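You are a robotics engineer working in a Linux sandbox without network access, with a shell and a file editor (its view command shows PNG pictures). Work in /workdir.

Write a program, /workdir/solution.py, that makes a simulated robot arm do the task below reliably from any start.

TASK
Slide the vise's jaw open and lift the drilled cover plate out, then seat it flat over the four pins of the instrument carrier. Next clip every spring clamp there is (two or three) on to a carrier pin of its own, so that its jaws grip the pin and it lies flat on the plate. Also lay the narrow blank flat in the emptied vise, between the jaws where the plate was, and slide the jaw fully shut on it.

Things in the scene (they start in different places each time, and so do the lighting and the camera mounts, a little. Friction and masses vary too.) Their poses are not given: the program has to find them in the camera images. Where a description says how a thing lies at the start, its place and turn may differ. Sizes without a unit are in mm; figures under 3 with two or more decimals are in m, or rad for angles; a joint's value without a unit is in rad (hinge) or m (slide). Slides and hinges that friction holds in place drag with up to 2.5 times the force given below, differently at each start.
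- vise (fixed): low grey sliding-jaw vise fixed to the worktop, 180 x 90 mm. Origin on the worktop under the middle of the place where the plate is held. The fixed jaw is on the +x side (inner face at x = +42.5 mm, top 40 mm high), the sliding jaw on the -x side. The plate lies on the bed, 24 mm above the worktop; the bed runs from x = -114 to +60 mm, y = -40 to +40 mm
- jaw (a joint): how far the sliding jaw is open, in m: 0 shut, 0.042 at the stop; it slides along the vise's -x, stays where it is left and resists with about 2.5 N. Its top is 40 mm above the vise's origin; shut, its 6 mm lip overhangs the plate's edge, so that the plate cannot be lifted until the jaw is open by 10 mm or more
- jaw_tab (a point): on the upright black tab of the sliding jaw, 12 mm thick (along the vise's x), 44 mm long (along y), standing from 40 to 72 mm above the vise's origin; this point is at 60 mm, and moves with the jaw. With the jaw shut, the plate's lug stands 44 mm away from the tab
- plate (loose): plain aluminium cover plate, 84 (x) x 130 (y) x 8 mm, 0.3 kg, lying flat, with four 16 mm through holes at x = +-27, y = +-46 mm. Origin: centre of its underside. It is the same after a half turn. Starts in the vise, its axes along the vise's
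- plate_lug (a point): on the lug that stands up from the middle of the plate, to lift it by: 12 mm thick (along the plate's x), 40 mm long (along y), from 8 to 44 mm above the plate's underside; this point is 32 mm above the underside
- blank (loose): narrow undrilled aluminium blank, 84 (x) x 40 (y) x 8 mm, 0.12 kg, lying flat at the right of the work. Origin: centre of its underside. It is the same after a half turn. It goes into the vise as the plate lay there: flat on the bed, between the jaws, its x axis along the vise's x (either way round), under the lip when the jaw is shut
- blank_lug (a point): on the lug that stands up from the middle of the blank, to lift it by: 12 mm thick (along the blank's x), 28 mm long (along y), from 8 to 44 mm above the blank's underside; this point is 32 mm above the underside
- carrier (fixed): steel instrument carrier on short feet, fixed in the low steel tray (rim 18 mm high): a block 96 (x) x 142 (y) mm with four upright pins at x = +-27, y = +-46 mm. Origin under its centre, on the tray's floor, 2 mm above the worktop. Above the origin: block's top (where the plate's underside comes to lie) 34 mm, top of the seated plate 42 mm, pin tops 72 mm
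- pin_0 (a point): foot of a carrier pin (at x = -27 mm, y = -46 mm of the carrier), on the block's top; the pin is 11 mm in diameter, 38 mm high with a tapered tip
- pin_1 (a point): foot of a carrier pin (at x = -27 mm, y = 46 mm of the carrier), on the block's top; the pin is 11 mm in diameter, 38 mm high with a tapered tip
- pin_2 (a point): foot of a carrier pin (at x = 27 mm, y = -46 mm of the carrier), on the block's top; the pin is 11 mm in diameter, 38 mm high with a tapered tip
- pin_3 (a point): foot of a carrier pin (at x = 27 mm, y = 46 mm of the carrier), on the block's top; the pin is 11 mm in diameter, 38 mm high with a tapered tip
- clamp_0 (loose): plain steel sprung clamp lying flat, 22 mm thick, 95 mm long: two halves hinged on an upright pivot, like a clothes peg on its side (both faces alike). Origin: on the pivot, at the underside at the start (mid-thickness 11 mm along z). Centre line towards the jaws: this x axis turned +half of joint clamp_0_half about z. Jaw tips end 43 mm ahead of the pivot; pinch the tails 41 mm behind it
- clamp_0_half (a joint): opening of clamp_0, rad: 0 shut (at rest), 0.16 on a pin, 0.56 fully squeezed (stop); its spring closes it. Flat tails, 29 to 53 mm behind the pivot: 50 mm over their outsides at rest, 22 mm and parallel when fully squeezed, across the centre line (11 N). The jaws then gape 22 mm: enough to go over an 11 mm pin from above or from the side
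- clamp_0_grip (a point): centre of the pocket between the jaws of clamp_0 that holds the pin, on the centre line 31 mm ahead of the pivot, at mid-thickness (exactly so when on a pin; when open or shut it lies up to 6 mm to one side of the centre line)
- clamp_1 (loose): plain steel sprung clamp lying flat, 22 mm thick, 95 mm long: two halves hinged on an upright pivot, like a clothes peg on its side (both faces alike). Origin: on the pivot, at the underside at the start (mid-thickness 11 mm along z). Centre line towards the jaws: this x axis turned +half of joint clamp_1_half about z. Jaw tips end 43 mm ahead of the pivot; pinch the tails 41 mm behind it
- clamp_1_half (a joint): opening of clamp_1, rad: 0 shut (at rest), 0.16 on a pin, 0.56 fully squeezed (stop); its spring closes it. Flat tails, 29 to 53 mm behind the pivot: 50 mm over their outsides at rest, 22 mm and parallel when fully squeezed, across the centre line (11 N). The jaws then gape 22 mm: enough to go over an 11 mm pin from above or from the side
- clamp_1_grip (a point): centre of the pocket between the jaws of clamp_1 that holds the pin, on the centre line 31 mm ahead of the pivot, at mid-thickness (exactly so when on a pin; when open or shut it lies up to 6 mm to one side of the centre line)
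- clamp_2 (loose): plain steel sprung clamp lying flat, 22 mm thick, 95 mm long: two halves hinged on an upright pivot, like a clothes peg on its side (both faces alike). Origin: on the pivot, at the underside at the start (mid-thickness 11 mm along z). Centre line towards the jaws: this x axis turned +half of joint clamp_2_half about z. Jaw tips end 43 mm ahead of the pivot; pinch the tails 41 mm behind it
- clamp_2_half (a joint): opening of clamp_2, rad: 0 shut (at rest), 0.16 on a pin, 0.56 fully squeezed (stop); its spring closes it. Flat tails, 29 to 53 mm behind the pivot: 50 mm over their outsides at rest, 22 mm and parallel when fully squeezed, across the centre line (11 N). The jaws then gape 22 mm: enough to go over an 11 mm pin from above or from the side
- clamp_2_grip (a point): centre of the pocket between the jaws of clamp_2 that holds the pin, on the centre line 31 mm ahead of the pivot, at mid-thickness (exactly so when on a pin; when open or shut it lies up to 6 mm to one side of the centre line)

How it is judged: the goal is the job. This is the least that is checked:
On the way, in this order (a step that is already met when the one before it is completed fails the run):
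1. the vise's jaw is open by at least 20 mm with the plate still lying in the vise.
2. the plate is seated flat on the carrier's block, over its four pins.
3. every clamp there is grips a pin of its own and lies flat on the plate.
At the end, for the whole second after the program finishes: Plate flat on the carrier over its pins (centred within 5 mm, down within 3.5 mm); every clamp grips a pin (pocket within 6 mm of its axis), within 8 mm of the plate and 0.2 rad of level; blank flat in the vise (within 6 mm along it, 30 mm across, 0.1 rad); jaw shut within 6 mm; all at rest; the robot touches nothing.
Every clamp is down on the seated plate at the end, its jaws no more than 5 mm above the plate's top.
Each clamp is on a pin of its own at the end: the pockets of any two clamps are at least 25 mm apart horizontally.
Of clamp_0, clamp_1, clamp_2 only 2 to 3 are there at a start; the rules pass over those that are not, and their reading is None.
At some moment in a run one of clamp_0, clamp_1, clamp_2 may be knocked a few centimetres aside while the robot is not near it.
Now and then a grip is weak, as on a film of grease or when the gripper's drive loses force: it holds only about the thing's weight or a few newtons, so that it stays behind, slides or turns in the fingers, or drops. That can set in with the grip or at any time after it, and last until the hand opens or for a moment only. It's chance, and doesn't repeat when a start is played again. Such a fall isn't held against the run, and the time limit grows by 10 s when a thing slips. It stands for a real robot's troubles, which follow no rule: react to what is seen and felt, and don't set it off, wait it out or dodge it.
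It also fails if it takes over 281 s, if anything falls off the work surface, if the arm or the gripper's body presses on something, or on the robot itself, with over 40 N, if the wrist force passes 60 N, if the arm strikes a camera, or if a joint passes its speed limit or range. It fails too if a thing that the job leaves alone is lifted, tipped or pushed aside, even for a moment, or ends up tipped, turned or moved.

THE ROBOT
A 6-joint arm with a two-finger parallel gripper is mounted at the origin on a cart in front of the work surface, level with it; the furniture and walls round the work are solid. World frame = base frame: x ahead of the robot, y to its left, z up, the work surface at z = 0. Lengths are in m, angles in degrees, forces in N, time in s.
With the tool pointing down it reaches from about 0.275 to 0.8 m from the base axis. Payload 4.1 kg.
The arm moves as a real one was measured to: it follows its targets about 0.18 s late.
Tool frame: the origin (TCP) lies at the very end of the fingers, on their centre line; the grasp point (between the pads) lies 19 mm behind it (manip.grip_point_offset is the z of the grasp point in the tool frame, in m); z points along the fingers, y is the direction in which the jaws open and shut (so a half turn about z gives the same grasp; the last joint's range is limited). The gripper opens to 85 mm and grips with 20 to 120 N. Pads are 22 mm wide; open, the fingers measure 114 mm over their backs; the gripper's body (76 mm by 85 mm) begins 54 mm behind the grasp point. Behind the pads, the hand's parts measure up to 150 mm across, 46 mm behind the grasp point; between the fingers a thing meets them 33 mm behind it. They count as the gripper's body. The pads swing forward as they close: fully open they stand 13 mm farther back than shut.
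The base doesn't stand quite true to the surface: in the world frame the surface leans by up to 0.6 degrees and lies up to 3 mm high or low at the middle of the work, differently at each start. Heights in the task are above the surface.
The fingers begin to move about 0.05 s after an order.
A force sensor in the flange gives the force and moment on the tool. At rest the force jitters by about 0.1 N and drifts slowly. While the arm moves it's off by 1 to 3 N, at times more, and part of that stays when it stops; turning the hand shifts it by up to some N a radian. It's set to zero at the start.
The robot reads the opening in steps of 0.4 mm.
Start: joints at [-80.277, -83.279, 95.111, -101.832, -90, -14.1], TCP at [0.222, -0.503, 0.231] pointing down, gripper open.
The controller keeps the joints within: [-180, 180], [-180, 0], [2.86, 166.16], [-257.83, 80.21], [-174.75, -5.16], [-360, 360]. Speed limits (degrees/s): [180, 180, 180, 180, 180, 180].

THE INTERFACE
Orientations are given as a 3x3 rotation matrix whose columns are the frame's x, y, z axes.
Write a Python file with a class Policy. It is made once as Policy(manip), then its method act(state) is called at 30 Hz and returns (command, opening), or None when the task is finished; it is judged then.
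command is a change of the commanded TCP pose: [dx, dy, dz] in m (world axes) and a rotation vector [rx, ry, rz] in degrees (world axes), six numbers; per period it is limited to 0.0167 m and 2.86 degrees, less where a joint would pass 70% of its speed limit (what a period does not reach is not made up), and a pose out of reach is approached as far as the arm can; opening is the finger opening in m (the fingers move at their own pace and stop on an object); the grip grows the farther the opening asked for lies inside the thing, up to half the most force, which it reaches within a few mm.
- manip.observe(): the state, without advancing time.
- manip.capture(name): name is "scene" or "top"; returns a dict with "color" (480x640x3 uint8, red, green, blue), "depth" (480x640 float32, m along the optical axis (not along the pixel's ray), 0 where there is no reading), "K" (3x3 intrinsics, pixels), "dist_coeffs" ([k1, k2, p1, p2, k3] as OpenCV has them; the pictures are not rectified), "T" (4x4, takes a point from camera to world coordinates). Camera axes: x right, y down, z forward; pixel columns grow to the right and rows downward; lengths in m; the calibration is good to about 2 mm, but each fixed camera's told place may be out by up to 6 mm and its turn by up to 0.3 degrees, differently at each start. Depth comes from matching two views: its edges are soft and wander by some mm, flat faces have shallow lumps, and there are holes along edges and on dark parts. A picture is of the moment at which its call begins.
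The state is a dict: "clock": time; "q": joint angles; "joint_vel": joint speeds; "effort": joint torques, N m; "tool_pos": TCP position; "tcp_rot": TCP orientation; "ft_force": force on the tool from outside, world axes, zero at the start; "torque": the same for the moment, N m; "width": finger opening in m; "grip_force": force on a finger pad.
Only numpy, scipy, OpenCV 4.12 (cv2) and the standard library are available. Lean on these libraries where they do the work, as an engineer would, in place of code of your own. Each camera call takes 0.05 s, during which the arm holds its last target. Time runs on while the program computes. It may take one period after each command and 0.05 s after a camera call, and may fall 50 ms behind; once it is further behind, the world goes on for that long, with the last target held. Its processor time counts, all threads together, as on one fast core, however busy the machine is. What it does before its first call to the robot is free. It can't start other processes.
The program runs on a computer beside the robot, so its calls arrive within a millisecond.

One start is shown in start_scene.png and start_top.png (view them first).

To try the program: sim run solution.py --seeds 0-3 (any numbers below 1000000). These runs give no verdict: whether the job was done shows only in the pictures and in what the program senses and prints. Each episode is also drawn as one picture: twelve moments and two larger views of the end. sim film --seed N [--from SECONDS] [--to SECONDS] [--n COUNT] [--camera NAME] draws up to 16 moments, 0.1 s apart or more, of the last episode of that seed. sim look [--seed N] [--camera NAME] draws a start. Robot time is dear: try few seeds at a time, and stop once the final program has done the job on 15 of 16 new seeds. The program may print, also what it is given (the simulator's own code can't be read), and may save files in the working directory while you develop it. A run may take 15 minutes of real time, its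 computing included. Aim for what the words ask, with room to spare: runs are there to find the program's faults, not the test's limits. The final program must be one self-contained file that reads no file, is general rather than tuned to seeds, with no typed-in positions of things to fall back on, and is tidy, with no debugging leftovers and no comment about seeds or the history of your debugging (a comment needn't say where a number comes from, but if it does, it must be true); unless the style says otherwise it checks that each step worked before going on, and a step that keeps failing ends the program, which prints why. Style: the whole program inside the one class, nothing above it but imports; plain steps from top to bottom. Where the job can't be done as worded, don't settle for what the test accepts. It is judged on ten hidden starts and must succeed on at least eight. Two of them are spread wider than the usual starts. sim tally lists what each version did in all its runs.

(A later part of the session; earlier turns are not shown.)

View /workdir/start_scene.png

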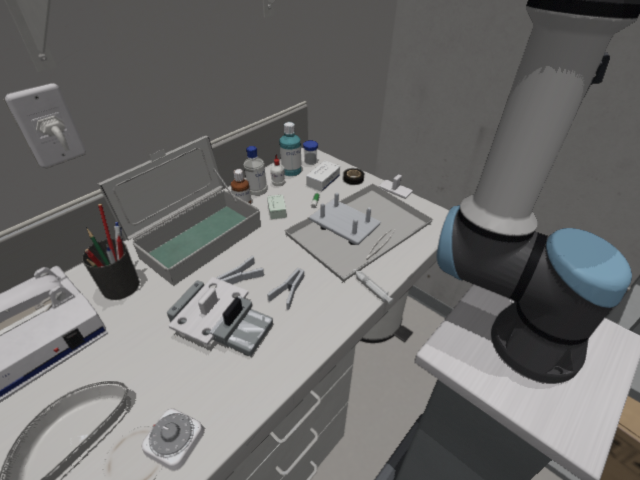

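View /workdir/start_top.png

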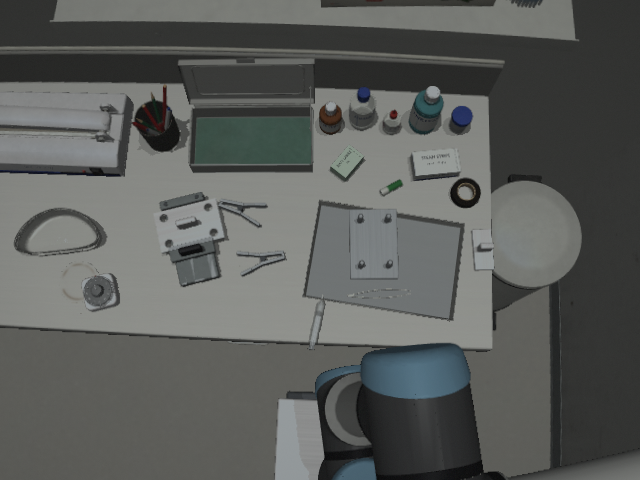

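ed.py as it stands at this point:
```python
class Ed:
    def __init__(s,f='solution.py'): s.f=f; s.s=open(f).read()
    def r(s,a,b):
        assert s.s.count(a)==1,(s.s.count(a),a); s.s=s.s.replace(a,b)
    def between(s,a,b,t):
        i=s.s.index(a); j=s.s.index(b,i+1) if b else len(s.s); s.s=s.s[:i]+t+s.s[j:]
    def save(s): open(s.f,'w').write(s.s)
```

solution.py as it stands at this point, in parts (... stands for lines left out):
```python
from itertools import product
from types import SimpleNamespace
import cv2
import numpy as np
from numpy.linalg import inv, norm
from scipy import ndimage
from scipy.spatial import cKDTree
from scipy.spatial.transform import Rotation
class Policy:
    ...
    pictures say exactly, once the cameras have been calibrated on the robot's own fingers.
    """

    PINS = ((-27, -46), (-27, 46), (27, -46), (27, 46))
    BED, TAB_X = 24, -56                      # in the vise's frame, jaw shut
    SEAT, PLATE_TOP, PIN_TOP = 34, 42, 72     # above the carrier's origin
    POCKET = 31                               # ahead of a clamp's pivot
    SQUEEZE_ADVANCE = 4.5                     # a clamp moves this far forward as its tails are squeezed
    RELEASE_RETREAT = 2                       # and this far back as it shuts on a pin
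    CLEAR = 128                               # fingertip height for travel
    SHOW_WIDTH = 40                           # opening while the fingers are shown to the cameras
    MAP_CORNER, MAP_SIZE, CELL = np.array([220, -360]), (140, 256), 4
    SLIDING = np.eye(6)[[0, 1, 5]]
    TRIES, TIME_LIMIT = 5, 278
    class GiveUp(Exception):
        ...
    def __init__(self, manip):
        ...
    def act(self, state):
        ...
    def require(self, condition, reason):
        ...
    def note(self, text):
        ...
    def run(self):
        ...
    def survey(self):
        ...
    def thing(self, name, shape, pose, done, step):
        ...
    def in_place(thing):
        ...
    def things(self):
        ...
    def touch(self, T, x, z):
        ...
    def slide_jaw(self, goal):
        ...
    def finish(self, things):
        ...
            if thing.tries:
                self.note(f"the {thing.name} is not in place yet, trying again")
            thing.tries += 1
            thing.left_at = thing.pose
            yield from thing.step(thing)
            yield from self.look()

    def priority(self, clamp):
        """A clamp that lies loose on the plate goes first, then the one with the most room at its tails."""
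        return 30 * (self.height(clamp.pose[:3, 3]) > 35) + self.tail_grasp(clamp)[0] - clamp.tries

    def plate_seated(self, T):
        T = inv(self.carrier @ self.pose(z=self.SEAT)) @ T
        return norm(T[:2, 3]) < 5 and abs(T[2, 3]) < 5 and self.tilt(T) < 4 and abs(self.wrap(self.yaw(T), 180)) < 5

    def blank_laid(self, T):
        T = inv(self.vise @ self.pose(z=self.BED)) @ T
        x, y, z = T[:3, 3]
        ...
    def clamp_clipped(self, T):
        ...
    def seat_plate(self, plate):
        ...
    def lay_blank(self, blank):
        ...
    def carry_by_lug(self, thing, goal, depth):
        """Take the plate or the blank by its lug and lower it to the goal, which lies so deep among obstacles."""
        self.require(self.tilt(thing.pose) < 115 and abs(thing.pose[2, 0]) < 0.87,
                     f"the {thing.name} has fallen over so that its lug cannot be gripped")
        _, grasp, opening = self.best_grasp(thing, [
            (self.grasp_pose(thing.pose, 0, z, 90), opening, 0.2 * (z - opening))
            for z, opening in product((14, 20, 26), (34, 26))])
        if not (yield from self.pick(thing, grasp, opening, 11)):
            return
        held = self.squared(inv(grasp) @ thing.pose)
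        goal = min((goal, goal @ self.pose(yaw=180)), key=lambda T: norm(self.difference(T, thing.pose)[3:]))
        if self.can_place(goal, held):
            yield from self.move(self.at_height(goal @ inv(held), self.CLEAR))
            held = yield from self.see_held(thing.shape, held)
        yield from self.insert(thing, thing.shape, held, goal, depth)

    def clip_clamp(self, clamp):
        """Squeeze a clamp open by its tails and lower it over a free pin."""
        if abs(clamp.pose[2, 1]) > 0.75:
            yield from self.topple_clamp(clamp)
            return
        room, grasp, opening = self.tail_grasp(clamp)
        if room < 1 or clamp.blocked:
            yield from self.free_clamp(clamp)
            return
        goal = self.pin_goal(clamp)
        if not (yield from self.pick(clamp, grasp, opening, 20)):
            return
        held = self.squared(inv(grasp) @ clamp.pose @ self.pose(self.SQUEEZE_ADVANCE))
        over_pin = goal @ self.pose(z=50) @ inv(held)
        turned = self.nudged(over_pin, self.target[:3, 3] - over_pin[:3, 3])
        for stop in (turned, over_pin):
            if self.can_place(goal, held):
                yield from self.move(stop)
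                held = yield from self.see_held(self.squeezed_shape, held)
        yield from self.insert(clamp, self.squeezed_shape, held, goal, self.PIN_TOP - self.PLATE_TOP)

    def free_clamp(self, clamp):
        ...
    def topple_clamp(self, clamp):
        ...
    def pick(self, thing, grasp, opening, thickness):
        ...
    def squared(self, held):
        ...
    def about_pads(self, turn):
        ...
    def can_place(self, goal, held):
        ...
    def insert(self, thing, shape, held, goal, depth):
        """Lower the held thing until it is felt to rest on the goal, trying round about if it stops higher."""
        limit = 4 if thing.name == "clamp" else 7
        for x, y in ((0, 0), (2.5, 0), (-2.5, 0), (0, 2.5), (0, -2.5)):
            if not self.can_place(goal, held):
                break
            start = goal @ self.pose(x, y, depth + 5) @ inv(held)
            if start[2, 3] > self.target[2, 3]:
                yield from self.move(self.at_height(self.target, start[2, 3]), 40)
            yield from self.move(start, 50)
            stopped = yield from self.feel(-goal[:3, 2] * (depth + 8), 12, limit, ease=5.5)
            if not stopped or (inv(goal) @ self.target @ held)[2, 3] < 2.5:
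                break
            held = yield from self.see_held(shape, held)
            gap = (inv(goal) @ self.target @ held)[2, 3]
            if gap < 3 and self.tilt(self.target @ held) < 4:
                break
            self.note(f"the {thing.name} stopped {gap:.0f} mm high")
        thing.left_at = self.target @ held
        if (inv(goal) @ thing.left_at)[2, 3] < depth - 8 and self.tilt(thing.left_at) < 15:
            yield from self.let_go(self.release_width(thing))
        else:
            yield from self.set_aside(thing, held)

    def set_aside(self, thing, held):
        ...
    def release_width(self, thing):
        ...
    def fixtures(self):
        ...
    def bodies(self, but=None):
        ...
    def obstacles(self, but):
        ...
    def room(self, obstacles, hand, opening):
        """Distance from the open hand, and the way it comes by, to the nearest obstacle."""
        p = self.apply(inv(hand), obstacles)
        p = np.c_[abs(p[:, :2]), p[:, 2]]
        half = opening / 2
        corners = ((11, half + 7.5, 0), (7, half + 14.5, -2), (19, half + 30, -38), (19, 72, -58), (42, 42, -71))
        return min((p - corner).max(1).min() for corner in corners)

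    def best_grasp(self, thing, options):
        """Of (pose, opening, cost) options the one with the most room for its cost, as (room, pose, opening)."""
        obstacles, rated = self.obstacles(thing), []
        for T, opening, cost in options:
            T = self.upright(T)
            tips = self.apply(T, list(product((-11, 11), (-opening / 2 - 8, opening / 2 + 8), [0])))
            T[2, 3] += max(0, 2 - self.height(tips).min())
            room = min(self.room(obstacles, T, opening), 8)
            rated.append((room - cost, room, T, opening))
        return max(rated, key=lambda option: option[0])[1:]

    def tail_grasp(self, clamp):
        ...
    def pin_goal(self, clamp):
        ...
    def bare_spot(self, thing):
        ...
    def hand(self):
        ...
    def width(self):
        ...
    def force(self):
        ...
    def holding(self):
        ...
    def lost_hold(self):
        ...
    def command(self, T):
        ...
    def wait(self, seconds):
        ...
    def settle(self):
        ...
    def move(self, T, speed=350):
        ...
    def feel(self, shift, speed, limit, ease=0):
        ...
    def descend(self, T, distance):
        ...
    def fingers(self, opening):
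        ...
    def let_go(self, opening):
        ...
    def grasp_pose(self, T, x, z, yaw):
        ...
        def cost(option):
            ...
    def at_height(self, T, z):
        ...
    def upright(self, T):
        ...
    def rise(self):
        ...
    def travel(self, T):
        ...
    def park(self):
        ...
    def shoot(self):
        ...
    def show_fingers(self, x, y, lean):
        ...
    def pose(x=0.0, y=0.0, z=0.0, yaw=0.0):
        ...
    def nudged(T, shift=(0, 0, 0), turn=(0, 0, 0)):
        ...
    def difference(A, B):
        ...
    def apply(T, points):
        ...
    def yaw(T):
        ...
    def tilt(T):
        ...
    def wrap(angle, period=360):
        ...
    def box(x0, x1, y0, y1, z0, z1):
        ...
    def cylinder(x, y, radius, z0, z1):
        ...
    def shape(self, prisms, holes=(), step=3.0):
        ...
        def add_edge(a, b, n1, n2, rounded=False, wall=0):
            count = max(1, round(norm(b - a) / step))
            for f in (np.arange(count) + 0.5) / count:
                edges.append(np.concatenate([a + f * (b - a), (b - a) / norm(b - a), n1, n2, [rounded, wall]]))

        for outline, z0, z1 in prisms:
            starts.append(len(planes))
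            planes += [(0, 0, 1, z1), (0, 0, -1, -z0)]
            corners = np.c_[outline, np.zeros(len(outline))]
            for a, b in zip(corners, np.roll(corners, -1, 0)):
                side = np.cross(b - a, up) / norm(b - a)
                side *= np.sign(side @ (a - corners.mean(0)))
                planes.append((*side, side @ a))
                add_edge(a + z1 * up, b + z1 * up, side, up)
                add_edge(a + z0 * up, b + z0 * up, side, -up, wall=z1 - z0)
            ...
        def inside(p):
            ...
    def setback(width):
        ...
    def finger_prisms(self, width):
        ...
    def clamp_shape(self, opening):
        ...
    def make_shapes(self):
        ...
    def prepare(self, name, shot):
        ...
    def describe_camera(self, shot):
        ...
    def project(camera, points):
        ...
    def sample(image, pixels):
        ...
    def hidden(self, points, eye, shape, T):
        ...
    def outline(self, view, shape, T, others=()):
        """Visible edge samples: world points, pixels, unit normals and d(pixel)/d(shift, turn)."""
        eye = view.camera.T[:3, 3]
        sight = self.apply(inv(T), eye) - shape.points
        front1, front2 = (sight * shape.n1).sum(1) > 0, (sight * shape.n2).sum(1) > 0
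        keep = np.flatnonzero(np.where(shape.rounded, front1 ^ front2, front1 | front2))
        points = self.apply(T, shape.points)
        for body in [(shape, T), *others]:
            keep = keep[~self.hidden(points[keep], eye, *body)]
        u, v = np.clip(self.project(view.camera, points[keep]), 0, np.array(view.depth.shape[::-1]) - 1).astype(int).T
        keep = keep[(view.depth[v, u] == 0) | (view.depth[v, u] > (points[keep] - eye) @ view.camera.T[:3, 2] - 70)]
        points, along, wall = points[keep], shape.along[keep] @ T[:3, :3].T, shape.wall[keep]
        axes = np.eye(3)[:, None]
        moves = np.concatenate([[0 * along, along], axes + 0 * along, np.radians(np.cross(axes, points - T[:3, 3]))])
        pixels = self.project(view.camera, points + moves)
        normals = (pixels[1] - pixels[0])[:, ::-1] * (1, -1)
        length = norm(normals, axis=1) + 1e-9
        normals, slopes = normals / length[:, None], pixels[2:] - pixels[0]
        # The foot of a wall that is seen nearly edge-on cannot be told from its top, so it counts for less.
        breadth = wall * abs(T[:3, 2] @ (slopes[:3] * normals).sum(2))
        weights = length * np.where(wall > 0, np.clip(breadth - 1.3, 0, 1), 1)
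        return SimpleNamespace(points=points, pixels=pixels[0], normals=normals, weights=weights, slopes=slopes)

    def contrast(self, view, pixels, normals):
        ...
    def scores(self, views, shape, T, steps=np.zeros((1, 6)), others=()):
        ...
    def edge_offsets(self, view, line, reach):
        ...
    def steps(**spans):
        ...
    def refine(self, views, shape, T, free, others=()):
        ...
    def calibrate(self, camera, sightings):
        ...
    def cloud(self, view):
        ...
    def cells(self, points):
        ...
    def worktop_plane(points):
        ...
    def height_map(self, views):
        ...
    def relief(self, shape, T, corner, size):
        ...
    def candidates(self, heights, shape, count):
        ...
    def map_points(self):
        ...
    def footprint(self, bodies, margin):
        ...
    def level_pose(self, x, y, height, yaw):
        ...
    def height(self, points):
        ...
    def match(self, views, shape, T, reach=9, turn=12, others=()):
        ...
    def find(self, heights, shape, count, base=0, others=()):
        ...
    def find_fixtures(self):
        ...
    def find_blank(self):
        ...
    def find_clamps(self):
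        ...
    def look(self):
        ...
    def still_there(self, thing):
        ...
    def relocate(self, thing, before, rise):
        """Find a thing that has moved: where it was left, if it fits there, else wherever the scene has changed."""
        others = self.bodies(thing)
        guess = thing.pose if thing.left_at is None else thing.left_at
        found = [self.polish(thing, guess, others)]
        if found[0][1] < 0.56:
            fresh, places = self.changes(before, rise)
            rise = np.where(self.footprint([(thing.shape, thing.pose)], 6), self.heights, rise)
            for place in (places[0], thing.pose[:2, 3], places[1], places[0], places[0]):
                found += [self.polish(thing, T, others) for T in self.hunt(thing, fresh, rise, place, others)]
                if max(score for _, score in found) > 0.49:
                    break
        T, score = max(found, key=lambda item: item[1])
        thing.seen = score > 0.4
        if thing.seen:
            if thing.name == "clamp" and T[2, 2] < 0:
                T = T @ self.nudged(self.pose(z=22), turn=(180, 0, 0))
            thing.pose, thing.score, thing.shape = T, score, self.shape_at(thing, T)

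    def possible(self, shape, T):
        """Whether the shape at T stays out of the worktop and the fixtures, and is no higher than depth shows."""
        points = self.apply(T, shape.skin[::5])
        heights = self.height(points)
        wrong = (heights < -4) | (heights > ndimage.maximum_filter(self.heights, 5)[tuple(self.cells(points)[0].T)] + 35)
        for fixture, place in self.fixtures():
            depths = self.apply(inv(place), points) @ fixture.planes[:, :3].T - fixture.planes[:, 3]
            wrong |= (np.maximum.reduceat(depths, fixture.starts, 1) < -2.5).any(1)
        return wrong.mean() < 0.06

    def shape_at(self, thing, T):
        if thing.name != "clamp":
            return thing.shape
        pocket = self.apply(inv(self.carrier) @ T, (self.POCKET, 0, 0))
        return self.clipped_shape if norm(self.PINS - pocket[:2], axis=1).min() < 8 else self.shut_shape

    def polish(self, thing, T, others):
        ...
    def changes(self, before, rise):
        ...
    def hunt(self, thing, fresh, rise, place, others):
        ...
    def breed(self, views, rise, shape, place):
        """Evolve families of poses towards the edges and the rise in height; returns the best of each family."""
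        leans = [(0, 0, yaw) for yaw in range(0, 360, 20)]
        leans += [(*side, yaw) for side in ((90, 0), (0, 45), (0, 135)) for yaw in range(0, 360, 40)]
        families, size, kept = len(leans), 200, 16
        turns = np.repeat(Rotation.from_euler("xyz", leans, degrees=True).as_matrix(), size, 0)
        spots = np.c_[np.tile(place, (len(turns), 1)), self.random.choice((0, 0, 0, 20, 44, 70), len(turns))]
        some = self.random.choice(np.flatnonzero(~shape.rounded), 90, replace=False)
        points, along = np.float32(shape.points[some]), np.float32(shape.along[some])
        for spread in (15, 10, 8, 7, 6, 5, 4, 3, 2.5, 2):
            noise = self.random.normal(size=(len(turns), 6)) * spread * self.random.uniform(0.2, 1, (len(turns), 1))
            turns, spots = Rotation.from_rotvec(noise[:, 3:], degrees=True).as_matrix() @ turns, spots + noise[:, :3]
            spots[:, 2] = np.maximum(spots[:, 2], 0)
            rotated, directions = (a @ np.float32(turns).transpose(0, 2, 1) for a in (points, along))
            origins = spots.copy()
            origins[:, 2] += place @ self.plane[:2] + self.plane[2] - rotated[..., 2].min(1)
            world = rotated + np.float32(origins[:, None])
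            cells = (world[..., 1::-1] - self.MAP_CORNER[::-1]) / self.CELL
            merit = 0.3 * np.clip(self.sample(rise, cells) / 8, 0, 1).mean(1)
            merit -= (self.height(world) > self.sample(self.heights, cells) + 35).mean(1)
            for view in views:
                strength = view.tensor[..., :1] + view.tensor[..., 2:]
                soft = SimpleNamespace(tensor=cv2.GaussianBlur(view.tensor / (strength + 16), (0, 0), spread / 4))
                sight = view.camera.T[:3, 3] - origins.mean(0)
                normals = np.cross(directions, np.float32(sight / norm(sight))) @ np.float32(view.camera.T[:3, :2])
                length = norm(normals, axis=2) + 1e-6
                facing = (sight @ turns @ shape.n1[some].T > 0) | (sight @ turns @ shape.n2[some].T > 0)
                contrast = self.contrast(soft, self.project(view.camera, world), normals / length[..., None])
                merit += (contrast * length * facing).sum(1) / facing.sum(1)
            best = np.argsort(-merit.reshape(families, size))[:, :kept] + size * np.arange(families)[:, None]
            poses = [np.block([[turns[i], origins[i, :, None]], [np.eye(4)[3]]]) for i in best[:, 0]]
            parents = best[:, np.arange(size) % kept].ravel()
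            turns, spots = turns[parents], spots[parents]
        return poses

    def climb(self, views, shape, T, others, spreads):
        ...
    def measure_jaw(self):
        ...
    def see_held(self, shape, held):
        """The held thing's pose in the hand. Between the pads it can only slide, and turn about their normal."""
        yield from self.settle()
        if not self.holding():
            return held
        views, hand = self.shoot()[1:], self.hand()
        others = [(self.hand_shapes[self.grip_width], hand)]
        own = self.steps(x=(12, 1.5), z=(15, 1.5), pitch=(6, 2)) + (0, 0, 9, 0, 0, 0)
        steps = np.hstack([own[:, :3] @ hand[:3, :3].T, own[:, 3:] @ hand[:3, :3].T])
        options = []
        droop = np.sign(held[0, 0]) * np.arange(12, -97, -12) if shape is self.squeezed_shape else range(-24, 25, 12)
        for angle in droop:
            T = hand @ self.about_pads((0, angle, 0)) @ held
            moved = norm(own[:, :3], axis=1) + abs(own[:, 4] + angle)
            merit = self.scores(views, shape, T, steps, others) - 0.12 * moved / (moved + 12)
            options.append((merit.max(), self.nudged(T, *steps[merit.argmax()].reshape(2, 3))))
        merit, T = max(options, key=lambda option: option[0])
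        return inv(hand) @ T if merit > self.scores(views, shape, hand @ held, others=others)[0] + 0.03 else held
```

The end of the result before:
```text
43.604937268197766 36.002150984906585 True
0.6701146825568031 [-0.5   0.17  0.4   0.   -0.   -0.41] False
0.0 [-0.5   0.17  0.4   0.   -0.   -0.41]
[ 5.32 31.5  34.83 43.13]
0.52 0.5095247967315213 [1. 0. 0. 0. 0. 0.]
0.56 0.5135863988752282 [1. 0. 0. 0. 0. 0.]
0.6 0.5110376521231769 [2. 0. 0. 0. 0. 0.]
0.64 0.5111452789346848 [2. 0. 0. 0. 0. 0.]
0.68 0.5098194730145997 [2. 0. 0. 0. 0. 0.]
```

```bash
cd /workdir; export OPENBLAS_NUM_THREADS=1; python3 - <<'E'
from ed import Ed
e=Ed()
e.between("    def possible(","    def shape_at",'''    def possible(self, shape, T):
        """Whether the shape at T stays out of the worktop, the fixtures and the seated plate."""
        solids, points = self.fixtures(), self.apply(T, shape.skin[::5])
        if shape is not self.plate_shape and self.in_place(self.plate):
            solids.append((self.plate_shape, self.plate.pose))
        wrong = self.height(points) < -4
        for solid, place in solids:
            depths = self.apply(inv(place), points) @ solid.planes[:, :3].T - solid.planes[:, 3]
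            wrong |= (np.maximum.reduceat(depths, solid.starts, 1) < -2.5).any(1)
        return wrong.mean() < 0.06

''')
e.r("self.sample(self.heights, cells) + 35","self.sample(self.heights, cells) + 45")
e.r("wall=z1 - z0)","wall=z1 - z0 if z1 - z0 < 12 else 0)")
e.r("# The foot of a wall that is seen nearly edge-on cannot be told from its top, so it counts for less.","# The lower edge of a thin slab counts for less where it cannot be told from the upper one.")
e.r("SQUEEZE_ADVANCE = 4.5","SQUEEZE_ADVANCE = 5.5")
e.r("moved = norm(own[:, :3], axis=1) + abs(own[:, 4] + angle)","moved = abs(own[:, 0]) + 3 * abs(own[:, 2]) + 2 * abs(own[:, 4] + angle)")
e.r("- 0.12 * moved / (moved + 12)","- 0.13 * moved / (moved + 10)")
e.r("self.target @ held)[2, 3] < 2.5:","self.target @ held)[2, 3] < 6:")
e.r("if gap < 3 and","if gap < 6 and")
e.between("    def priority","    def plate_seated",'''    def priority(self, clamp):
        """A clamp that has fallen on or by the carrier goes first, then the one with the most room at its tails."""
        in_the_way = clamp.tries > 0 and norm((clamp.pose - self.carrier)[:2, 3]) < 170
        return 100 * in_the_way + self.tail_grasp(clamp)[0] - clamp.tries

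''')
e.r("if room < 1 or clamp.blocked:","if (room < 1) != clamp.blocked:")
e.r("""            (self.grasp_pose(thing.pose, 0, z, 90), opening, 0.2 * (z - opening))
            for z, opening in product((14, 20, 26), (34, 26))])""","""            (self.grasp_pose(thing.pose, 0, z, 90), opening, 0.2 * (z - opening))
            for z, opening in product((14, 20, 26), (34, 26))], thing.shape.skin[thing.shape.skin[:, 2] < 5])""")
e.r("def best_grasp(self, thing, options):","def best_grasp(self, thing, options, own_points=np.zeros((0, 3))):")
e.r("obstacles, rated = self.obstacles(thing), []","obstacles, rated = np.vstack([self.obstacles(thing), self.apply(thing.pose, own_points)]), []")
e.r("self.tilt(thing.pose) < 115 and abs(thing.pose[2, 0]) < 0.87","self.tilt(thing.pose) < (125 if abs(thing.pose[2, 0]) < 0.4 else 65)")
e.r("if found[0][1] < 0.56:","if found[0][1] < min(0.55, thing.score - 0.03):")
e.r("> 0.49:","> 0.46:")
e.save()
E
cat solution.py devtail.py droptail.py > drop.py;  time sim run drop.py --seeds 7-9 | grep -v "FORCE [23]"
```

```text
seed 7: ran (201.74 s, 19.24 s of it while the program computed)
  peaks (forces smoothed over 0.04 s; joint_speed as a share of its limit): {'wrist_N': 29.16, 'joint_speed': 0.55}
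  printed:
    KEY 167114
     19.2 s:   touch -3.1
     25.4 s:   touch -2.2
     25.4 s: survey vise 0.63 car 0.64 plate 0.60 blank 0.62 clamp 0.69 clamp 0.66
     36.0 s:   jaw 33.5
     45.4 s:   DROP at [473.3  38.7 127.8]
     45.5 s:   weak True w 12.5 f 0.0
     46.1 s: the plate fell
     46.1 s:   weak False w 2.7 f 0.0
     46.9 s:   inserted plate z 77.7
     48.9 s:   reloc plate [  20.1    1.4  -47.5   77.2    1.1 -161.7] sc 0.53 done (np.True_, np.False_) [9]
     48.9 s: the plate is not in place yet, trying again
     70.7 s:   inserted plate z -0.8
     73.4 s:   reloc plate [ 0.8 -0.6  0.9 -0.   0.  -0.6] sc 0.71 done (np.True_, np.True_) [11]
     86.2 s:   DROP at [542.6 103.9 111.1]
     86.3 s:   weak True w 21.2 f 29.4
     87.0 s:   weak False w 48.2 f 0.0
     87.4 s: the clamp fell
     89.0 s:   inserted clamp z 79.0
     91.8 s:   reloc clamp [ -1.4   1.6 -85.7  -9.4 -53.  -15.3] sc 0.57 done (np.True_, np.False_) [14]
     91.8 s: the clamp is not in place yet, trying again
    104.4 s: setting the clamp down for a new grip
    120.0 s:   reloc clamp [ 1.2  0.6 -0.5 -0.  -0.   2. ] sc 0.67 done (np.True_, np.False_) [15]
    131.4 s:   held [ 1.5 -0.   3.  -0.  -4.  -0. ] [16]
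    138.8 s:   inserted clamp z 2.8
    142.5 s:   reloc clamp [-2.9 -0.1 -2.8 -0.1  0.   0. ] sc 0.68 done (np.True_, np.True_) [18]
    142.5 s: the clamp is not in place yet, trying again
    165.3 s:   inserted clamp z -0.1
    168.3 s:   reloc clamp [-4.   0.2  0.2  0.1 -0.  -0. ] sc 0.69 done (np.True_, np.True_) [21]
    175.6 s:   weak True w 11.8 f 27.6
    179.3 s:   DROP at [487.  342.7 128. ]
    180.0 s:   weak False w 2.7 f 0.0
    180.1 s: the blank fell
    180.8 s:   inserted blank z 85.8
    184.2 s:   reloc blank [ -0.2 -14.5 -85.9   0.1   0.   -3. ] sc 0.67 done (np.True_, np.True_) [23]
    196.1 s:   jaw -1.5
    199.5 s:   reloc blank [ 5.2  1.9 -0.1  0.   0.   2.2] sc 0.66 done (np.True_, np.True_) [24]
    199.5 s: done: plate seated, 2 clamps clipped on, blank shut in the vise
seed 8: ran (198.77 s, 22.24 s of it while the program computed)
  peaks (forces smoothed over 0.04 s; joint_speed as a share of its limit): {'wrist_N': 26.99, 'joint_speed': 0.67}
  printed:
    KEY 152331
     18.7 s:   touch -1.3
     25.0 s:   touch -0.7
     25.0 s: survey vise 0.65 car 0.65 plate 0.63 blank 0.62 clamp 0.67 clamp 0.62 clamp 0.62
     35.1 s:   jaw 34.0
     53.0 s:   inserted plate z 0.6
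     55.6 s:   reloc plate [-0.9 -1.1 -0.6  0.  -0.  -0.4] sc 0.68 done (np.True_, np.True_) [9]
     55.6 s:   reloc clamp [ 5.5  6.4 -0.   0.  -0.   8.5] sc 0.64 done (np.True_, np.False_) [9]
     69.8 s:   DROP at [560.5  55.6  96.5]
     69.9 s:   weak True w 20.8 f 29.5
     70.3 s:   weak False w 54.1 f 0.0
     70.7 s: setting the clamp down for a new grip
     71.7 s: the clamp fell
     73.4 s:   inserted clamp z 81.4
     76.2 s:   reloc clamp [   6.6  277.2 -101.2   -4.3  -33.2  -14.1] sc 0.61 done (np.True_, np.False_) [12]
     76.2 s: the clamp is not in place yet, trying again
     86.8 s: setting the clamp down for a new grip
    102.1 s:   reloc clamp [ 0.8 -0.3  1.3 -0.  -0.   2.3] sc 0.65 done (np.True_, np.False_) [13]
    122.8 s:   inserted clamp z -0.6
    125.8 s:   reloc clamp [-1.  -0.7  0.6 -0.  -0.   1.9] sc 0.65 done (np.True_, np.True_) [16]
    143.9 s:   inserted clamp z -0.4
    147.3 s:   reloc clamp [-2.3  0.1  0.4  0.   0.   0.3] sc 0.67 done (np.True_, np.True_) [19]
    147.3 s: the clamp is not in place yet, trying again
    165.9 s:   inserted clamp z -0.3
    169.3 s:   reloc clamp [-3.5  0.1  0.3 -0.  -0.   0.2] sc 0.67 done (np.True_, np.True_) [22]
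    178.6 s:   DROP at [446.5   8.  127.9]
    178.6 s:   weak True w 12.5 f 0.0
    179.3 s:   weak False w 2.7 f 0.0
    179.9 s: the blank fell
    180.7 s:   inserted blank z 90.4
    183.7 s:   reloc blank [ -78.8 -121.6  -77.5 -163.7    8.6   69.7] sc 0.52 done (np.True_, np.False_) [24]
    183.7 s: the blank is not in place yet, trying again
    Gave up: the blank has fallen over so that its lug cannot be gripped.
seed 9: ran (223.98 s, 11.65 s of it while the program computed)
  peaks (forces smoothed over 0.04 s; joint_speed as a share of its limit): {'wrist_N': 29.17, 'joint_speed': 0.68}
  printed:
    KEY 155530
     18.8 s:   touch -1.7
     25.1 s:   touch 0.1
     25.1 s: survey vise 0.61 car 0.66 plate 0.62 blank 0.61 clamp 0.68 clamp 0.66 clamp 0.65
     35.8 s:   jaw 34.5
     53.6 s:   inserted plate z 0.6
     56.2 s:   reloc plate [-1.4 -0.6 -0.6  0.  -0.  -0.4] sc 0.68 done (np.True_, np.True_) [9]
     67.3 s:   held [ 3.  0.  3. -0. -2. -0.] [10]
     67.9 s:   DROP at [465.6 174.6 118.2]
     68.0 s:   weak True w 26.3 f 9.8
     68.7 s:   weak False w 43.1 f 0.0
     69.1 s: the clamp fell
     70.6 s:   inserted clamp z 85.2
     73.0 s:   reloc clamp [ -13.8   16.  -118.4   -2.7   13.2   13.8] sc 0.67 done (np.True_, np.False_) [12]
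     73.0 s: the clamp is not in place yet, trying again
     87.1 s:   held [-4.9  0.  -8.8  0.  12.  -0. ] [13]
     94.6 s:   inserted clamp z -0.5
     98.2 s:   reloc clamp [-4.2 -0.6  0.6 -0.   0.   0.8] sc 0.67 done (np.True_, np.True_) [15]
    116.2 s:   inserted clamp z -0.1
    119.6 s:   reloc clamp [ 1.1  0.5  0.1  0.  -0.   0.4] sc 0.67 done (np.True_, np.True_) [18]
    138.4 s:   inserted clamp z -0.0
    141.5 s:   reloc clamp [-3.9 -0.   0.  -0.   0.  -0.9] sc 0.68 done (np.True_, np.True_) [21]
    151.1 s:   DROP at [422.6 157.6 128.1]
    151.2 s:   weak True w 12.5 f 0.0
    151.9 s:   weak False w 2.7 f 0.0
    152.5 s: the blank fell
    153.3 s:   inserted blank z 91.5
    156.6 s:   reloc blank [ -73.  -122.9  -96.7  -98.1    9.7   -7.2] sc 0.60 done (np.True_, np.False_) [23]
    156.6 s: the blank is not in place yet, trying again
    171.3 s: setting the blank down for a new grip
    182.0 s:   inserted blank z -12.3
    187.3 s:   reloc blank [ -0.3   3.5 -12.1  38.5  -0.2   0.7] sc 0.53 done (np.True_, np.False_) [24]
    187.3 s: the blank is not in place yet, trying again
    205.8 s:   inserted blank z 0.5
    210.0 s:   reloc blank [-0.1 -0.1 -0.5 -0.  -0.  -0.3] sc 0.66 done (np.True_, np.True_) [26]
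    219.1 s:   jaw -1.0
    222.5 s:   reloc blank [ 5.5 -0.5  0.   0.   0.  -0.7] sc 0.66 done (np.True_, np.True_) [27]
    222.5 s: done: plate seated, 3 clamps clipped on, blank shut in the vise
seed 7 drawn, picture: /workdir/pics/film_33_7.png
seed 8 drawn, picture: /workdir/pics/film_33_8.png
seed 9 drawn, picture: /workdir/pics/film_33_9.png
3 run

real	15m41.516s
user	0m0.062s
sys	0m0.043s
```

```bash
cd /workdir; cat > sidetail.py <<'E'

Dev=Policy
class Policy(Dev):
    def run(s):
        s.target=s.hand(); yield from s.survey()
        c=max(s.clamps,key=s.priority)
        for lean in (72,80):
            g=s.grasp_pose(c.pose,8,3,0); yield from s.pick(c,g,32,20)
            spot=s.bare_spot(c); a=np.degrees(np.arctan2(spot[1],spot[0]))
            h=s.grasp_pose(s.level_pose(*spot,62,a+70)@s.nudged(s.pose(),turn=(0,-lean,0)),0,0,90)
            yield from s.travel(h); yield from s.move(h,100); yield from s.let_go(36)
            yield from s.move(h@s.pose(z=-45),900)
            c.left_at=c.pose; yield from s.look(); s.note('tilt %.0f'%s.tilt(c.pose))
            if s.tilt(c.pose)>60: break
        c.left_at=c.pose; c.tries=2
        if s.tilt(c.pose)>60:
            yield from s.clip_clamp(c); yield from s.look(); s.note('tilt %.0f'%s.tilt(c.pose))
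E
cat solution.py devtail.py sidetail.py > side.py; sim run side.py --seeds 3; sed -n 1,480p solution.py
```

```text
seed 3: stopped at 64.40 s: the arm or the gripper's body pressed on something with over 40 N (gripper body/arm wrist3 on carrier_c4) (64.4 s, 7.97 s of it while the program computed)
  peaks (forces smoothed over 0.04 s; joint_speed as a share of its limit): {'wrist_N': 42.25, 'joint_speed': 0.43}
  printed:
    KEY 160028
     18.7 s:   touch -1.1
     18.8 s:   FORCE 29
     19.2 s:   FORCE 31
     24.8 s:   touch -0.1
     24.8 s: survey vise 0.66 car 0.63 plate 0.61 blank 0.59 clamp 0.67 clamp 0.65
     48.1 s:   reloc clamp [ 46.6  -0.6  -0.   -0.    0.  -57.8] sc 0.67 done (np.True_, np.False_) [8]
     48.1 s:   reloc clamp [-3.1  5.  -0.  -0.1 -0.1 -2.8] sc 0.66 done (np.True_, np.False_) [8]
     48.1 s: tilt 1
seed 3 drawn, picture: /workdir/pics/film_34_3.png
1 run
from itertools import product
from types import SimpleNamespace

import cv2
import numpy as np
from numpy.linalg import inv, norm
from scipy import ndimage
from scipy.spatial import cKDTree
from scipy.spatial.transform import Rotation


class Policy:
    """Moves the cover plate from the vise to the carrier, clamps it there, and shuts the blank in the vise.

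    The job is the generator run(), which yields one command per period. Lengths are in mm and angles in
    degrees; poses are 4x4 matrices. Depth says roughly where a thing is, and the edges in the colour
    pictures say exactly, once the cameras have been calibrated on the robot's own fingers.
    """

    PINS = ((-27, -46), (-27, 46), (27, -46), (27, 46))
    BED, TAB_X = 24, -56                      # in the vise's frame, jaw shut
    SEAT, PLATE_TOP, PIN_TOP = 34, 42, 72     # above the carrier's origin
    POCKET = 31                               # ahead of a clamp's pivot
    SQUEEZE_ADVANCE = 5.5                     # a clamp moves this far forward as its tails are squeezed
    RELEASE_RETREAT = 2                       # and this far back as it shuts on a pin
    CLEAR = 128                               # fingertip height for travel
    SHOW_WIDTH = 40                           # opening while the fingers are shown to the cameras
    MAP_CORNER, MAP_SIZE, CELL = np.array([220, -360]), (140, 256), 4
    SLIDING = np.eye(6)[[0, 1, 5]]
    TRIES, TIME_LIMIT = 5, 278

    class GiveUp(Exception):
        """The job cannot be finished."""

    def __init__(self, manip):
        cv2.setNumThreads(1)
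        self.manip = manip
        self.random = np.random.default_rng(0)
        self.state = self.target = self.cameras = self.grip_width = None
        self.opening = self.SHOW_WIDTH
        self.make_shapes()
        self.job = self.run()

    def act(self, state):
        self.state = state
        try:
            self.require(state["clock"] < self.TIME_LIMIT, "out of time")
            return next(self.job, None)
        except self.GiveUp as reason:
            print(f"Gave up: {reason}.")
            return None

    def require(self, condition, reason):
        if not condition:
            raise self.GiveUp(reason)

    def note(self, text):
        print(f"{self.state['clock']:5.1f} s: {text}")

    # ------------------------------------------------------------------ the job

    def run(self):
        self.target = self.hand()
        yield from self.survey()
        yield from self.slide_jaw(36)
        yield from self.finish([self.plate])
        self.require(len(self.clamps) >= 2, "cannot find two clamps")
        yield from self.finish(self.clamps)
        yield from self.finish([self.blank])
        yield from self.slide_jaw(0)
        yield from self.look()
        yield from self.finish(self.clamps)
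        for thing in self.things():
            self.require(self.in_place(thing), f"the {thing.name} is out of place at the end")
        self.note(f"done: plate seated, {len(self.clamps)} clamps clipped on, blank shut in the vise")

    def survey(self):
        """Calibrate the cameras, touch the two fixtures for their heights, and find everything."""
        views = self.views = yield from self.park()
        shown = []
        for place in ((420, -80, 50), (540, 160, 50), (460, 420, 50),
                      (380, 380, -175), (400, 180, -175), (500, -80, -175)):
            shown.append((yield from self.show_fingers(*place)))
        for i, view in enumerate(views):
            score = self.calibrate(view.camera, [(pair[i], hand) for pair, hand in shown])
            self.require(score > 0.33, "a camera cannot see the fingers")

        self.heights, self.plane = self.height_map(views)
        self.find_fixtures()
        self.opening = 0
        carrier_error = yield from self.touch(self.carrier, 0, self.SEAT)
        vise_error = yield from self.touch(self.vise, 51, 40)
        span = self.vise[:2, 3] - self.carrier[:2, 3]
        slope = (vise_error - carrier_error) * span / (span @ span)
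        self.plane += (*slope, carrier_error - slope @ self.carrier[:2, 3])
        self.find_fixtures()

        self.jaw = 0
        in_vise = self.refine(views, self.plate_shape, self.vise @ self.pose(z=self.BED), self.SLIDING, self.fixtures())
        self.plate = self.thing("plate", self.plate_shape, in_vise, self.plate_seated, self.seat_plate)
        self.blank = self.thing("blank", self.blank_shape, self.find_blank(), self.blank_laid, self.lay_blank)
        self.clamps = []
        self.find_clamps()

    def thing(self, name, shape, pose, done, step):
        """A loose thing, with the test of whether it is in place and the step that takes it there."""
        score = self.scores(self.views, shape, pose, others=self.fixtures())[0]
        return SimpleNamespace(name=name, shape=shape, pose=pose, score=score, done=done, step=step,
                               seen=True, left_at=None, tries=0, blocked=False, doubted=False)

    @staticmethod
    def in_place(thing):
        return thing.seen and thing.done(thing.pose)

    def things(self):
        return [self.plate, self.blank, *self.clamps]

    def touch(self, T, x, z):
        """Touch a fixture's top; returns how much higher it is than T says."""
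        above = self.grasp_pose(T, x, z + 13, 90)
        yield from self.travel(above)
        yield from self.move(above)
        self.require((yield from self.feel((0, 0, -28), 9, 4)), "a fixture is not where it was seen")
        return self.target[2, 3] - above[2, 3] + 13

    def slide_jaw(self, goal):
        """Straddle the tab and push the jaw to the opening asked for; at 0, until it is felt to stop."""
        for _ in range(self.TRIES):
            straddle = self.grasp_pose(self.vise, self.TAB_X - self.jaw, 50, 90)
            self.opening = 30
            yield from self.travel(straddle)
            yield from self.move(straddle)
            way = np.sign(self.jaw - goal) * self.vise[:3, 0]
            stroke = abs(self.jaw - goal) + (self.opening - 12) / 2
            stuck = yield from self.feel(way * (stroke if goal else stroke - 4), 18, 18)
            if goal == 0 and not stuck:
                yield from self.feel(way * 9, 6, 15)
            yield from self.move(self.nudged(self.target, -6 * way))
            yield from self.rise()
            self.jaw = self.measure_jaw()
            if abs(self.jaw - goal) < (8 if goal else 2.5):
                return
            self.note(f"the jaw stands at {self.jaw:.0f} mm, not {goal}")
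        raise self.GiveUp("the jaw will not slide")

    def finish(self, things):
        """Work on these things, looking after each try, until all are seen to be in place."""
        while todo := [thing for thing in things if not self.in_place(thing)]:
            seen = [thing for thing in todo if thing.seen]
            self.require(seen, f"cannot find the {todo[0].name} any more")
            thing = seen[0] if len(seen) == 1 else max(seen, key=self.priority)
            self.require(thing.tries < self.TRIES, f"the {thing.name} is not in place after {self.TRIES} tries")
            if thing.tries:
                self.note(f"the {thing.name} is not in place yet, trying again")
            thing.tries += 1
            thing.left_at = thing.pose
            yield from thing.step(thing)
            yield from self.look()

    def priority(self, clamp):
        """A clamp that has fallen on or by the carrier goes first, then the one with the most room at its tails."""
        in_the_way = clamp.tries > 0 and norm((clamp.pose - self.carrier)[:2, 3]) < 170
        return 100 * in_the_way + self.tail_grasp(clamp)[0] - clamp.tries

    def plate_seated(self, T):
        T = inv(self.carrier @ self.pose(z=self.SEAT)) @ T
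        return norm(T[:2, 3]) < 5 and abs(T[2, 3]) < 5 and self.tilt(T) < 4 and abs(self.wrap(self.yaw(T), 180)) < 5

    def blank_laid(self, T):
        T = inv(self.vise @ self.pose(z=self.BED)) @ T
        x, y, z = T[:3, 3]
        return (-self.jaw - 3 < x < 3 and abs(y) < 18 and abs(z) < 5
                and self.tilt(T) < 5 and abs(self.wrap(self.yaw(T), 180)) < 5)

    def clamp_clipped(self, T):
        pocket = self.apply(inv(self.carrier) @ T, (self.POCKET, 0, 0))
        return (norm(self.PINS - pocket[:2], axis=1).min() < 5
                and abs(pocket[2] - self.PLATE_TOP) < 3.5 and self.tilt(T) < 8)

    def seat_plate(self, plate):
        yield from self.carry_by_lug(plate, self.carrier @ self.pose(z=self.SEAT), self.PIN_TOP - self.SEAT)

    def lay_blank(self, blank):
        yield from self.carry_by_lug(blank, self.vise @ self.pose(-6, 0, self.BED), 16)

    def carry_by_lug(self, thing, goal, depth):
        """Take the plate or the blank by its lug and lower it to the goal, which lies so deep among obstacles."""
        self.require(self.tilt(thing.pose) < (125 if abs(thing.pose[2, 0]) < 0.4 else 65),
                     f"the {thing.name} has fallen over so that its lug cannot be gripped")
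        _, grasp, opening = self.best_grasp(thing, [
            (self.grasp_pose(thing.pose, 0, z, 90), opening, 0.2 * (z - opening))
            for z, opening in product((14, 20, 26), (34, 26))], thing.shape.skin[thing.shape.skin[:, 2] < 5])
        if not (yield from self.pick(thing, grasp, opening, 11)):
            return
        held = self.squared(inv(grasp) @ thing.pose)
        goal = min((goal, goal @ self.pose(yaw=180)), key=lambda T: norm(self.difference(T, thing.pose)[3:]))
        if self.can_place(goal, held):
            yield from self.move(self.at_height(goal @ inv(held), self.CLEAR))
            held = yield from self.see_held(thing.shape, held)
        yield from self.insert(thing, thing.shape, held, goal, depth)

    def clip_clamp(self, clamp):
        """Squeeze a clamp open by its tails and lower it over a free pin."""
        if abs(clamp.pose[2, 1]) > 0.75:
            yield from self.topple_clamp(clamp)
            return
        room, grasp, opening = self.tail_grasp(clamp)
        if (room < 1) != clamp.blocked:
            yield from self.free_clamp(clamp)
            return
        goal = self.pin_goal(clamp)
        if not (yield from self.pick(clamp, grasp, opening, 20)):
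            return
        held = self.squared(inv(grasp) @ clamp.pose @ self.pose(self.SQUEEZE_ADVANCE))
        over_pin = goal @ self.pose(z=50) @ inv(held)
        turned = self.nudged(over_pin, self.target[:3, 3] - over_pin[:3, 3])
        for stop in (turned, over_pin):
            if self.can_place(goal, held):
                yield from self.move(stop)
                held = yield from self.see_held(self.squeezed_shape, held)
        yield from self.insert(clamp, self.squeezed_shape, held, goal, self.PIN_TOP - self.PLATE_TOP)

    def free_clamp(self, clamp):
        """Take a clamp by its waist or jaws to a place where its tails can be reached."""
        _, grasp, opening = self.best_grasp(clamp, [
            (self.grasp_pose(clamp.pose, x, z, 0), 32, 0.05 * x + 0.2 * z)
            for x, z in product((10, 20, 30), (4, 9, 14))])
        if (yield from self.pick(clamp, grasp, opening, 20)):
            yield from self.set_aside(clamp, self.squared(inv(grasp) @ clamp.pose))

    def topple_clamp(self, clamp):
        """Take a clamp that stands on its side by its flat faces, and tip it out over a bare spot."""
        on_side = max((clamp.pose @ self.nudged(self.pose(z=11), turn=(roll, 0, 0)) for roll in (90, -90)),
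                      key=lambda T: T[2, 2])
        _, grasp, opening = self.best_grasp(clamp, [
            (self.grasp_pose(on_side, x, z, 0), 36, 0.05 * abs(x) + 0.3 * z)
            for x, z in product((0, -15, 15), (-5, 0))])
        if not (yield from self.pick(clamp, grasp, opening, 20)):
            return
        self.note("laying the clamp flat again")
        spot, obstacles = self.bare_spot(clamp), self.obstacles(clamp)
        outward = np.degrees(np.arctan2(spot[1], spot[0]))
        options = [self.grasp_pose(self.level_pose(*spot, z, outward + heading)
                                   @ self.nudged(self.pose(), turn=(0, -55, 0)), 0, 0, 90)
                   for z, heading in product(range(35, 100, 10), (70, 100, -90))]
        hand = max(options, key=lambda T: min(self.room(obstacles, T, 40), 10))
        yield from self.travel(hand)
        yield from self.move(hand, 120)
        yield from self.let_go(40)
        yield from self.wait(0.5)

    def pick(self, thing, grasp, opening, thickness):
        """Grip a thing and lift it clear. True if it came along."""
        self.opening = opening
        ready = grasp @ self.pose(z=self.setback(opening))
        yield from self.travel(ready @ self.pose(z=-35))
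        yield from self.settle()
        thing.doubted = not thing.doubted and not self.still_there(thing)
        if thing.doubted:
            self.note(f"the {thing.name} seems to have moved")
            return False
        proud = -self.apply(inv(grasp) @ thing.pose, thing.shape.points)[:, 2].min()
        if not (yield from self.descend(ready, min(proud + 4, 40))):
            self.note(f"the fingers are blocked beside the {thing.name}")
            thing.blocked = not thing.blocked
            return False
        thing.blocked = False
        for self.opening in np.arange(opening, thickness - 2, -1.5):
            yield self.command(grasp @ self.pose(z=self.setback(max(self.opening - 4, thickness))))
        yield from self.fingers(0)
        self.grip_width = thickness
        snagged = yield from self.feel((0, 0, 6 if thing.tries == 1 else 30), 15, 20)
        if not snagged:
            yield from self.move(self.at_height(self.target, self.CLEAR))
        if self.holding() and not snagged:
            return True
        self.note(f"the {thing.name} did not come along")
        yield from self.let_go(opening)
        return False

    def squared(self, held):
        """A thing's pose in the hand once the pads have turned its gripped faces parallel to themselves."""
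        normal = held[:3, abs(held[1, :3]).argmax()]
        axis = np.cross(normal * np.sign(normal[1]), (0, 1, 0))
        return self.about_pads(np.degrees(np.arcsin(norm(axis))) * axis / (norm(axis) + 1e-9)) @ held

    def about_pads(self, turn):
        """A turn about the part of the pads that does the gripping, in the hand's frame."""
        return self.nudged(self.pose(z=-10), turn=turn) @ self.pose(z=10)

    def can_place(self, goal, held):
        """Whether the thing is still held, and straight enough in the hand to be laid on the goal."""
        return self.holding() and self.tilt(goal @ inv(held)) > 165

    def insert(self, thing, shape, held, goal, depth):
        """Lower the held thing until it is felt to rest on the goal, trying round about if it stops higher."""
        limit = 4 if thing.name == "clamp" else 7
        for x, y in ((0, 0), (2.5, 0), (-2.5, 0), (0, 2.5), (0, -2.5)):
            if not self.can_place(goal, held):
                break
            start = goal @ self.pose(x, y, depth + 5) @ inv(held)
            if start[2, 3] > self.target[2, 3]:
                yield from self.move(self.at_height(self.target, start[2, 3]), 40)
            yield from self.move(start, 50)
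            stopped = yield from self.feel(-goal[:3, 2] * (depth + 8), 12, limit, ease=5.5)
            if not stopped or (inv(goal) @ self.target @ held)[2, 3] < 6:
                break
            held = yield from self.see_held(shape, held)
            gap = (inv(goal) @ self.target @ held)[2, 3]
            if gap < 6 and self.tilt(self.target @ held) < 4:
                break
            self.note(f"the {thing.name} stopped {gap:.0f} mm high")
        thing.left_at = self.target @ held
        if (inv(goal) @ thing.left_at)[2, 3] < depth - 8 and self.tilt(thing.left_at) < 15:
            yield from self.let_go(self.release_width(thing))
        else:
            yield from self.set_aside(thing, held)

    def set_aside(self, thing, held):
        """Lay what is still between the fingers on a bare part of the worktop, as level as the hand allows."""
        self.grip_width = None
        yield from self.rise()
        if self.width() > 5:
            self.note(f"setting the {thing.name} down for a new grip")
            spot, obstacles = self.bare_spot(thing), self.obstacles(thing)
            options = [self.upright(self.level_pose(*spot, 0, yaw) @ inv(held)) for yaw in range(0, 360, 20)]
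            hand = max(options, key=lambda T: min(self.room(obstacles, T, 62), 15)
                       - 0.03 * norm(self.difference(T, self.target)[3:]))
            yield from self.travel(hand)
            if self.width() > 5:
                self.grip_width = self.width()
                yield from self.feel((0, 0, 2 - self.height(self.target[:3, 3])), 14, 5)
        if self.width() <= 5:
            self.note(f"the {thing.name} fell")
        thing.left_at = self.target @ held
        yield from self.let_go(self.release_width(thing))

    def release_width(self, thing):
        return 56 if thing.name == "clamp" else 30

    # ------------------------------------------------------------------ choosing grasps and places

    def fixtures(self):
        return [(self.vise_shape, self.vise), (self.jaw_shape, self.vise @ self.pose(-self.jaw)),
                (self.carrier_shape, self.carrier)]

    def bodies(self, but=None):
        return self.fixtures() + [(thing.shape, thing.pose) for thing in self.things()
                                  if thing.seen and thing is not but]

    def obstacles(self, but):
        """Points on the known bodies and on whatever else stands up from the worktop."""
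        unknown = (self.heights > 9) & ~self.footprint(self.bodies(), 12)
        xy = np.argwhere(unknown) * self.CELL + self.MAP_CORNER
        tops = np.c_[xy, xy @ self.plane[:2] + self.plane[2] + self.heights[unknown] + 4]
        return np.vstack([tops] + [self.apply(T, shape.skin) for shape, T in self.bodies(but)])

    def room(self, obstacles, hand, opening):
        """Distance from the open hand, and the way it comes by, to the nearest obstacle."""
        p = self.apply(inv(hand), obstacles)
        p = np.c_[abs(p[:, :2]), p[:, 2]]
        half = opening / 2
        corners = ((11, half + 7.5, 0), (7, half + 14.5, -2), (19, half + 30, -38), (19, 72, -58), (42, 42, -71))
        return min((p - corner).max(1).min() for corner in corners)

    def best_grasp(self, thing, options, own_points=np.zeros((0, 3))):
        """Of (pose, opening, cost) options the one with the most room for its cost, as (room, pose, opening)."""
        obstacles, rated = np.vstack([self.obstacles(thing), self.apply(thing.pose, own_points)]), []
        for T, opening, cost in options:
            T = self.upright(T)
            tips = self.apply(T, list(product((-11, 11), (-opening / 2 - 8, opening / 2 + 8), [0])))
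            T[2, 3] += max(0, 2 - self.height(tips).min())
            room = min(self.room(obstacles, T, opening), 8)
            rated.append((room - cost, room, T, opening))
        return max(rated, key=lambda option: option[0])[1:]

    def tail_grasp(self, clamp):
        return self.best_grasp(clamp, [
            (self.grasp_pose(clamp.pose, x, z, 0), opening, 0.3 * (z - x - opening))
            for x, z, opening in product((-39, -44), (3, 9), (62, 57))])

    def pin_goal(self, clamp):
        """The clamp's pose on a free pin: with room for the hand, side-on to the camera, and close by."""
        obstacles = self.obstacles(clamp)
        obstacles = obstacles[self.height(obstacles) > self.PLATE_TOP + 6]
        options = []
        for (x, y), swing in product(self.PINS, range(-90, 91, 15)):
            inward = np.degrees(np.arctan2(-np.sign(y), -np.sign(x)))
            pin = self.carrier @ self.pose(x, y, self.PLATE_TOP, inward + swing)
            goal = pin @ self.pose(self.RELEASE_RETREAT - self.POCKET)
            around = obstacles[norm(obstacles[:, :2] - pin[:2, 3], axis=1) > 7]
            gaps, _ = self.squeezed_tree.query(self.apply(inv(goal), around), distance_upper_bound=10)
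            room = min(gaps.min(), self.room(around, self.grasp_pose(goal, -43, 0, 0), 56), 8)
            sight = goal[:2, 3] - self.cameras["scene"].T[:2, 3]
            away = goal[:2, 0] @ sight / norm(sight)
            cost = -5 * room + 10 * abs(away + 0.15) + 0.02 * abs(swing) + 0.02 * norm((goal - clamp.pose)[:2, 3])
            options.append((cost, goal))
        return min(options, key=lambda option: option[0])[1]

    def bare_spot(self, thing):
        """The middle of the widest bare patch of worktop between the vise and the carrier."""
        top, grid = self.views[0], self.map_points()
        tensor = self.sample(top.tensor, self.project(top.camera, grid))
        busy = (tensor[..., 0] + tensor[..., 2] > 9) | (abs(self.heights) > 8)
        busy &= ~(self.footprint([(thing.shape, thing.pose)], 10) & (self.tilt(thing.pose) < 5))
        room = self.CELL * ndimage.distance_transform_edt(~(busy | self.footprint(self.bodies(thing), 4)))
        middle = (self.vise[:2, 3] + self.carrier[:2, 3]) / 2
        merit = np.minimum(room, 80) - 0.3 * np.maximum(norm(grid[..., :2] - middle, axis=2), 60)
        merit[(self.heights == 0) | (norm(grid[..., :2], axis=2) < 350)] = -np.inf
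        return grid.reshape(-1, 3)[merit.argmax(), :2]

    # ------------------------------------------------------------------ moving

    def hand(self):
        T = np.eye(4)
        T[:3, :3], T[:3, 3] = self.state["tcp_rot"], 1000 * np.asarray(self.state["tool_pos"])
        return T

    def width(self):
        return 1000 * self.state["width"]

    def force(self):
        return np.array(self.state["ft_force"])

    def holding(self):
        return abs(self.width() - self.grip_width) < 5

    def lost_hold(self):
        return self.grip_width is not None and not self.holding()

    def command(self, T):
        step = self.difference(T, self.target)
        self.target = T
        return np.r_[step[:3] / 1000, step[3:]], self.opening / 1000

    def wait(self, seconds):
        for _ in range(round(30 * seconds)):
            yield self.command(self.target)

    def settle(self):
        for _ in range(20):
            yield self.command(self.target)
            if norm(self.difference(self.target, self.hand())) < 0.1:
                return

    def move(self, T, speed=350):
        """A smooth straight move, with this peak speed. It breaks off if a held thing is lost."""
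        start, step = self.target, self.difference(T, self.target)
        length, angle = norm(step[:3]), norm(step[3:])
        seconds = max(1.57 * length / speed, 1.57 * angle / 70, np.sqrt(length / 250), np.sqrt(angle / 60), 0.1)
        for phase in np.linspace(0, np.pi, int(30 * seconds) + 2)[1:]:
            if self.lost_hold():
                return
            share = (1 - np.cos(phase)) / 2
            yield self.command(self.nudged(start, share * step[:3], share * step[3:]))

    def feel(self, shift, speed, limit, ease=0):
        """Creep along the shift, slower over the last stretch, until the limit force pushes back. True if it did."""
        yield from self.settle()
        start, rest, length = self.target, self.force(), norm(shift)
        way = np.asarray(shift) / length
        for gone in np.r_[0:length - ease:speed / 30, length - ease:length:speed / 75, [length] * 6]:
            if self.lost_hold():
                break
            yield self.command(self.nudged(start, way * gone))
            change = rest - self.force()
            if change @ way > limit or norm(change) > limit + 15:
                reached = self.difference(self.hand(), start)[:3] @ way
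                yield self.command(self.nudged(start, way * (reached - 0.2)))
                return True
        return False

    def descend(self, T, distance):
        """Bring the open fingers to T, feeling the way over the last distance. True if they got there."""
        yield from self.move(T @ self.pose(z=-distance))
        return not (yield from self.feel(T[:3, 2] * distance, 13, 6))

    def fingers(self, opening):
        """Move the fingers and wait until they have stopped."""
        self.opening, widths = opening, []
```

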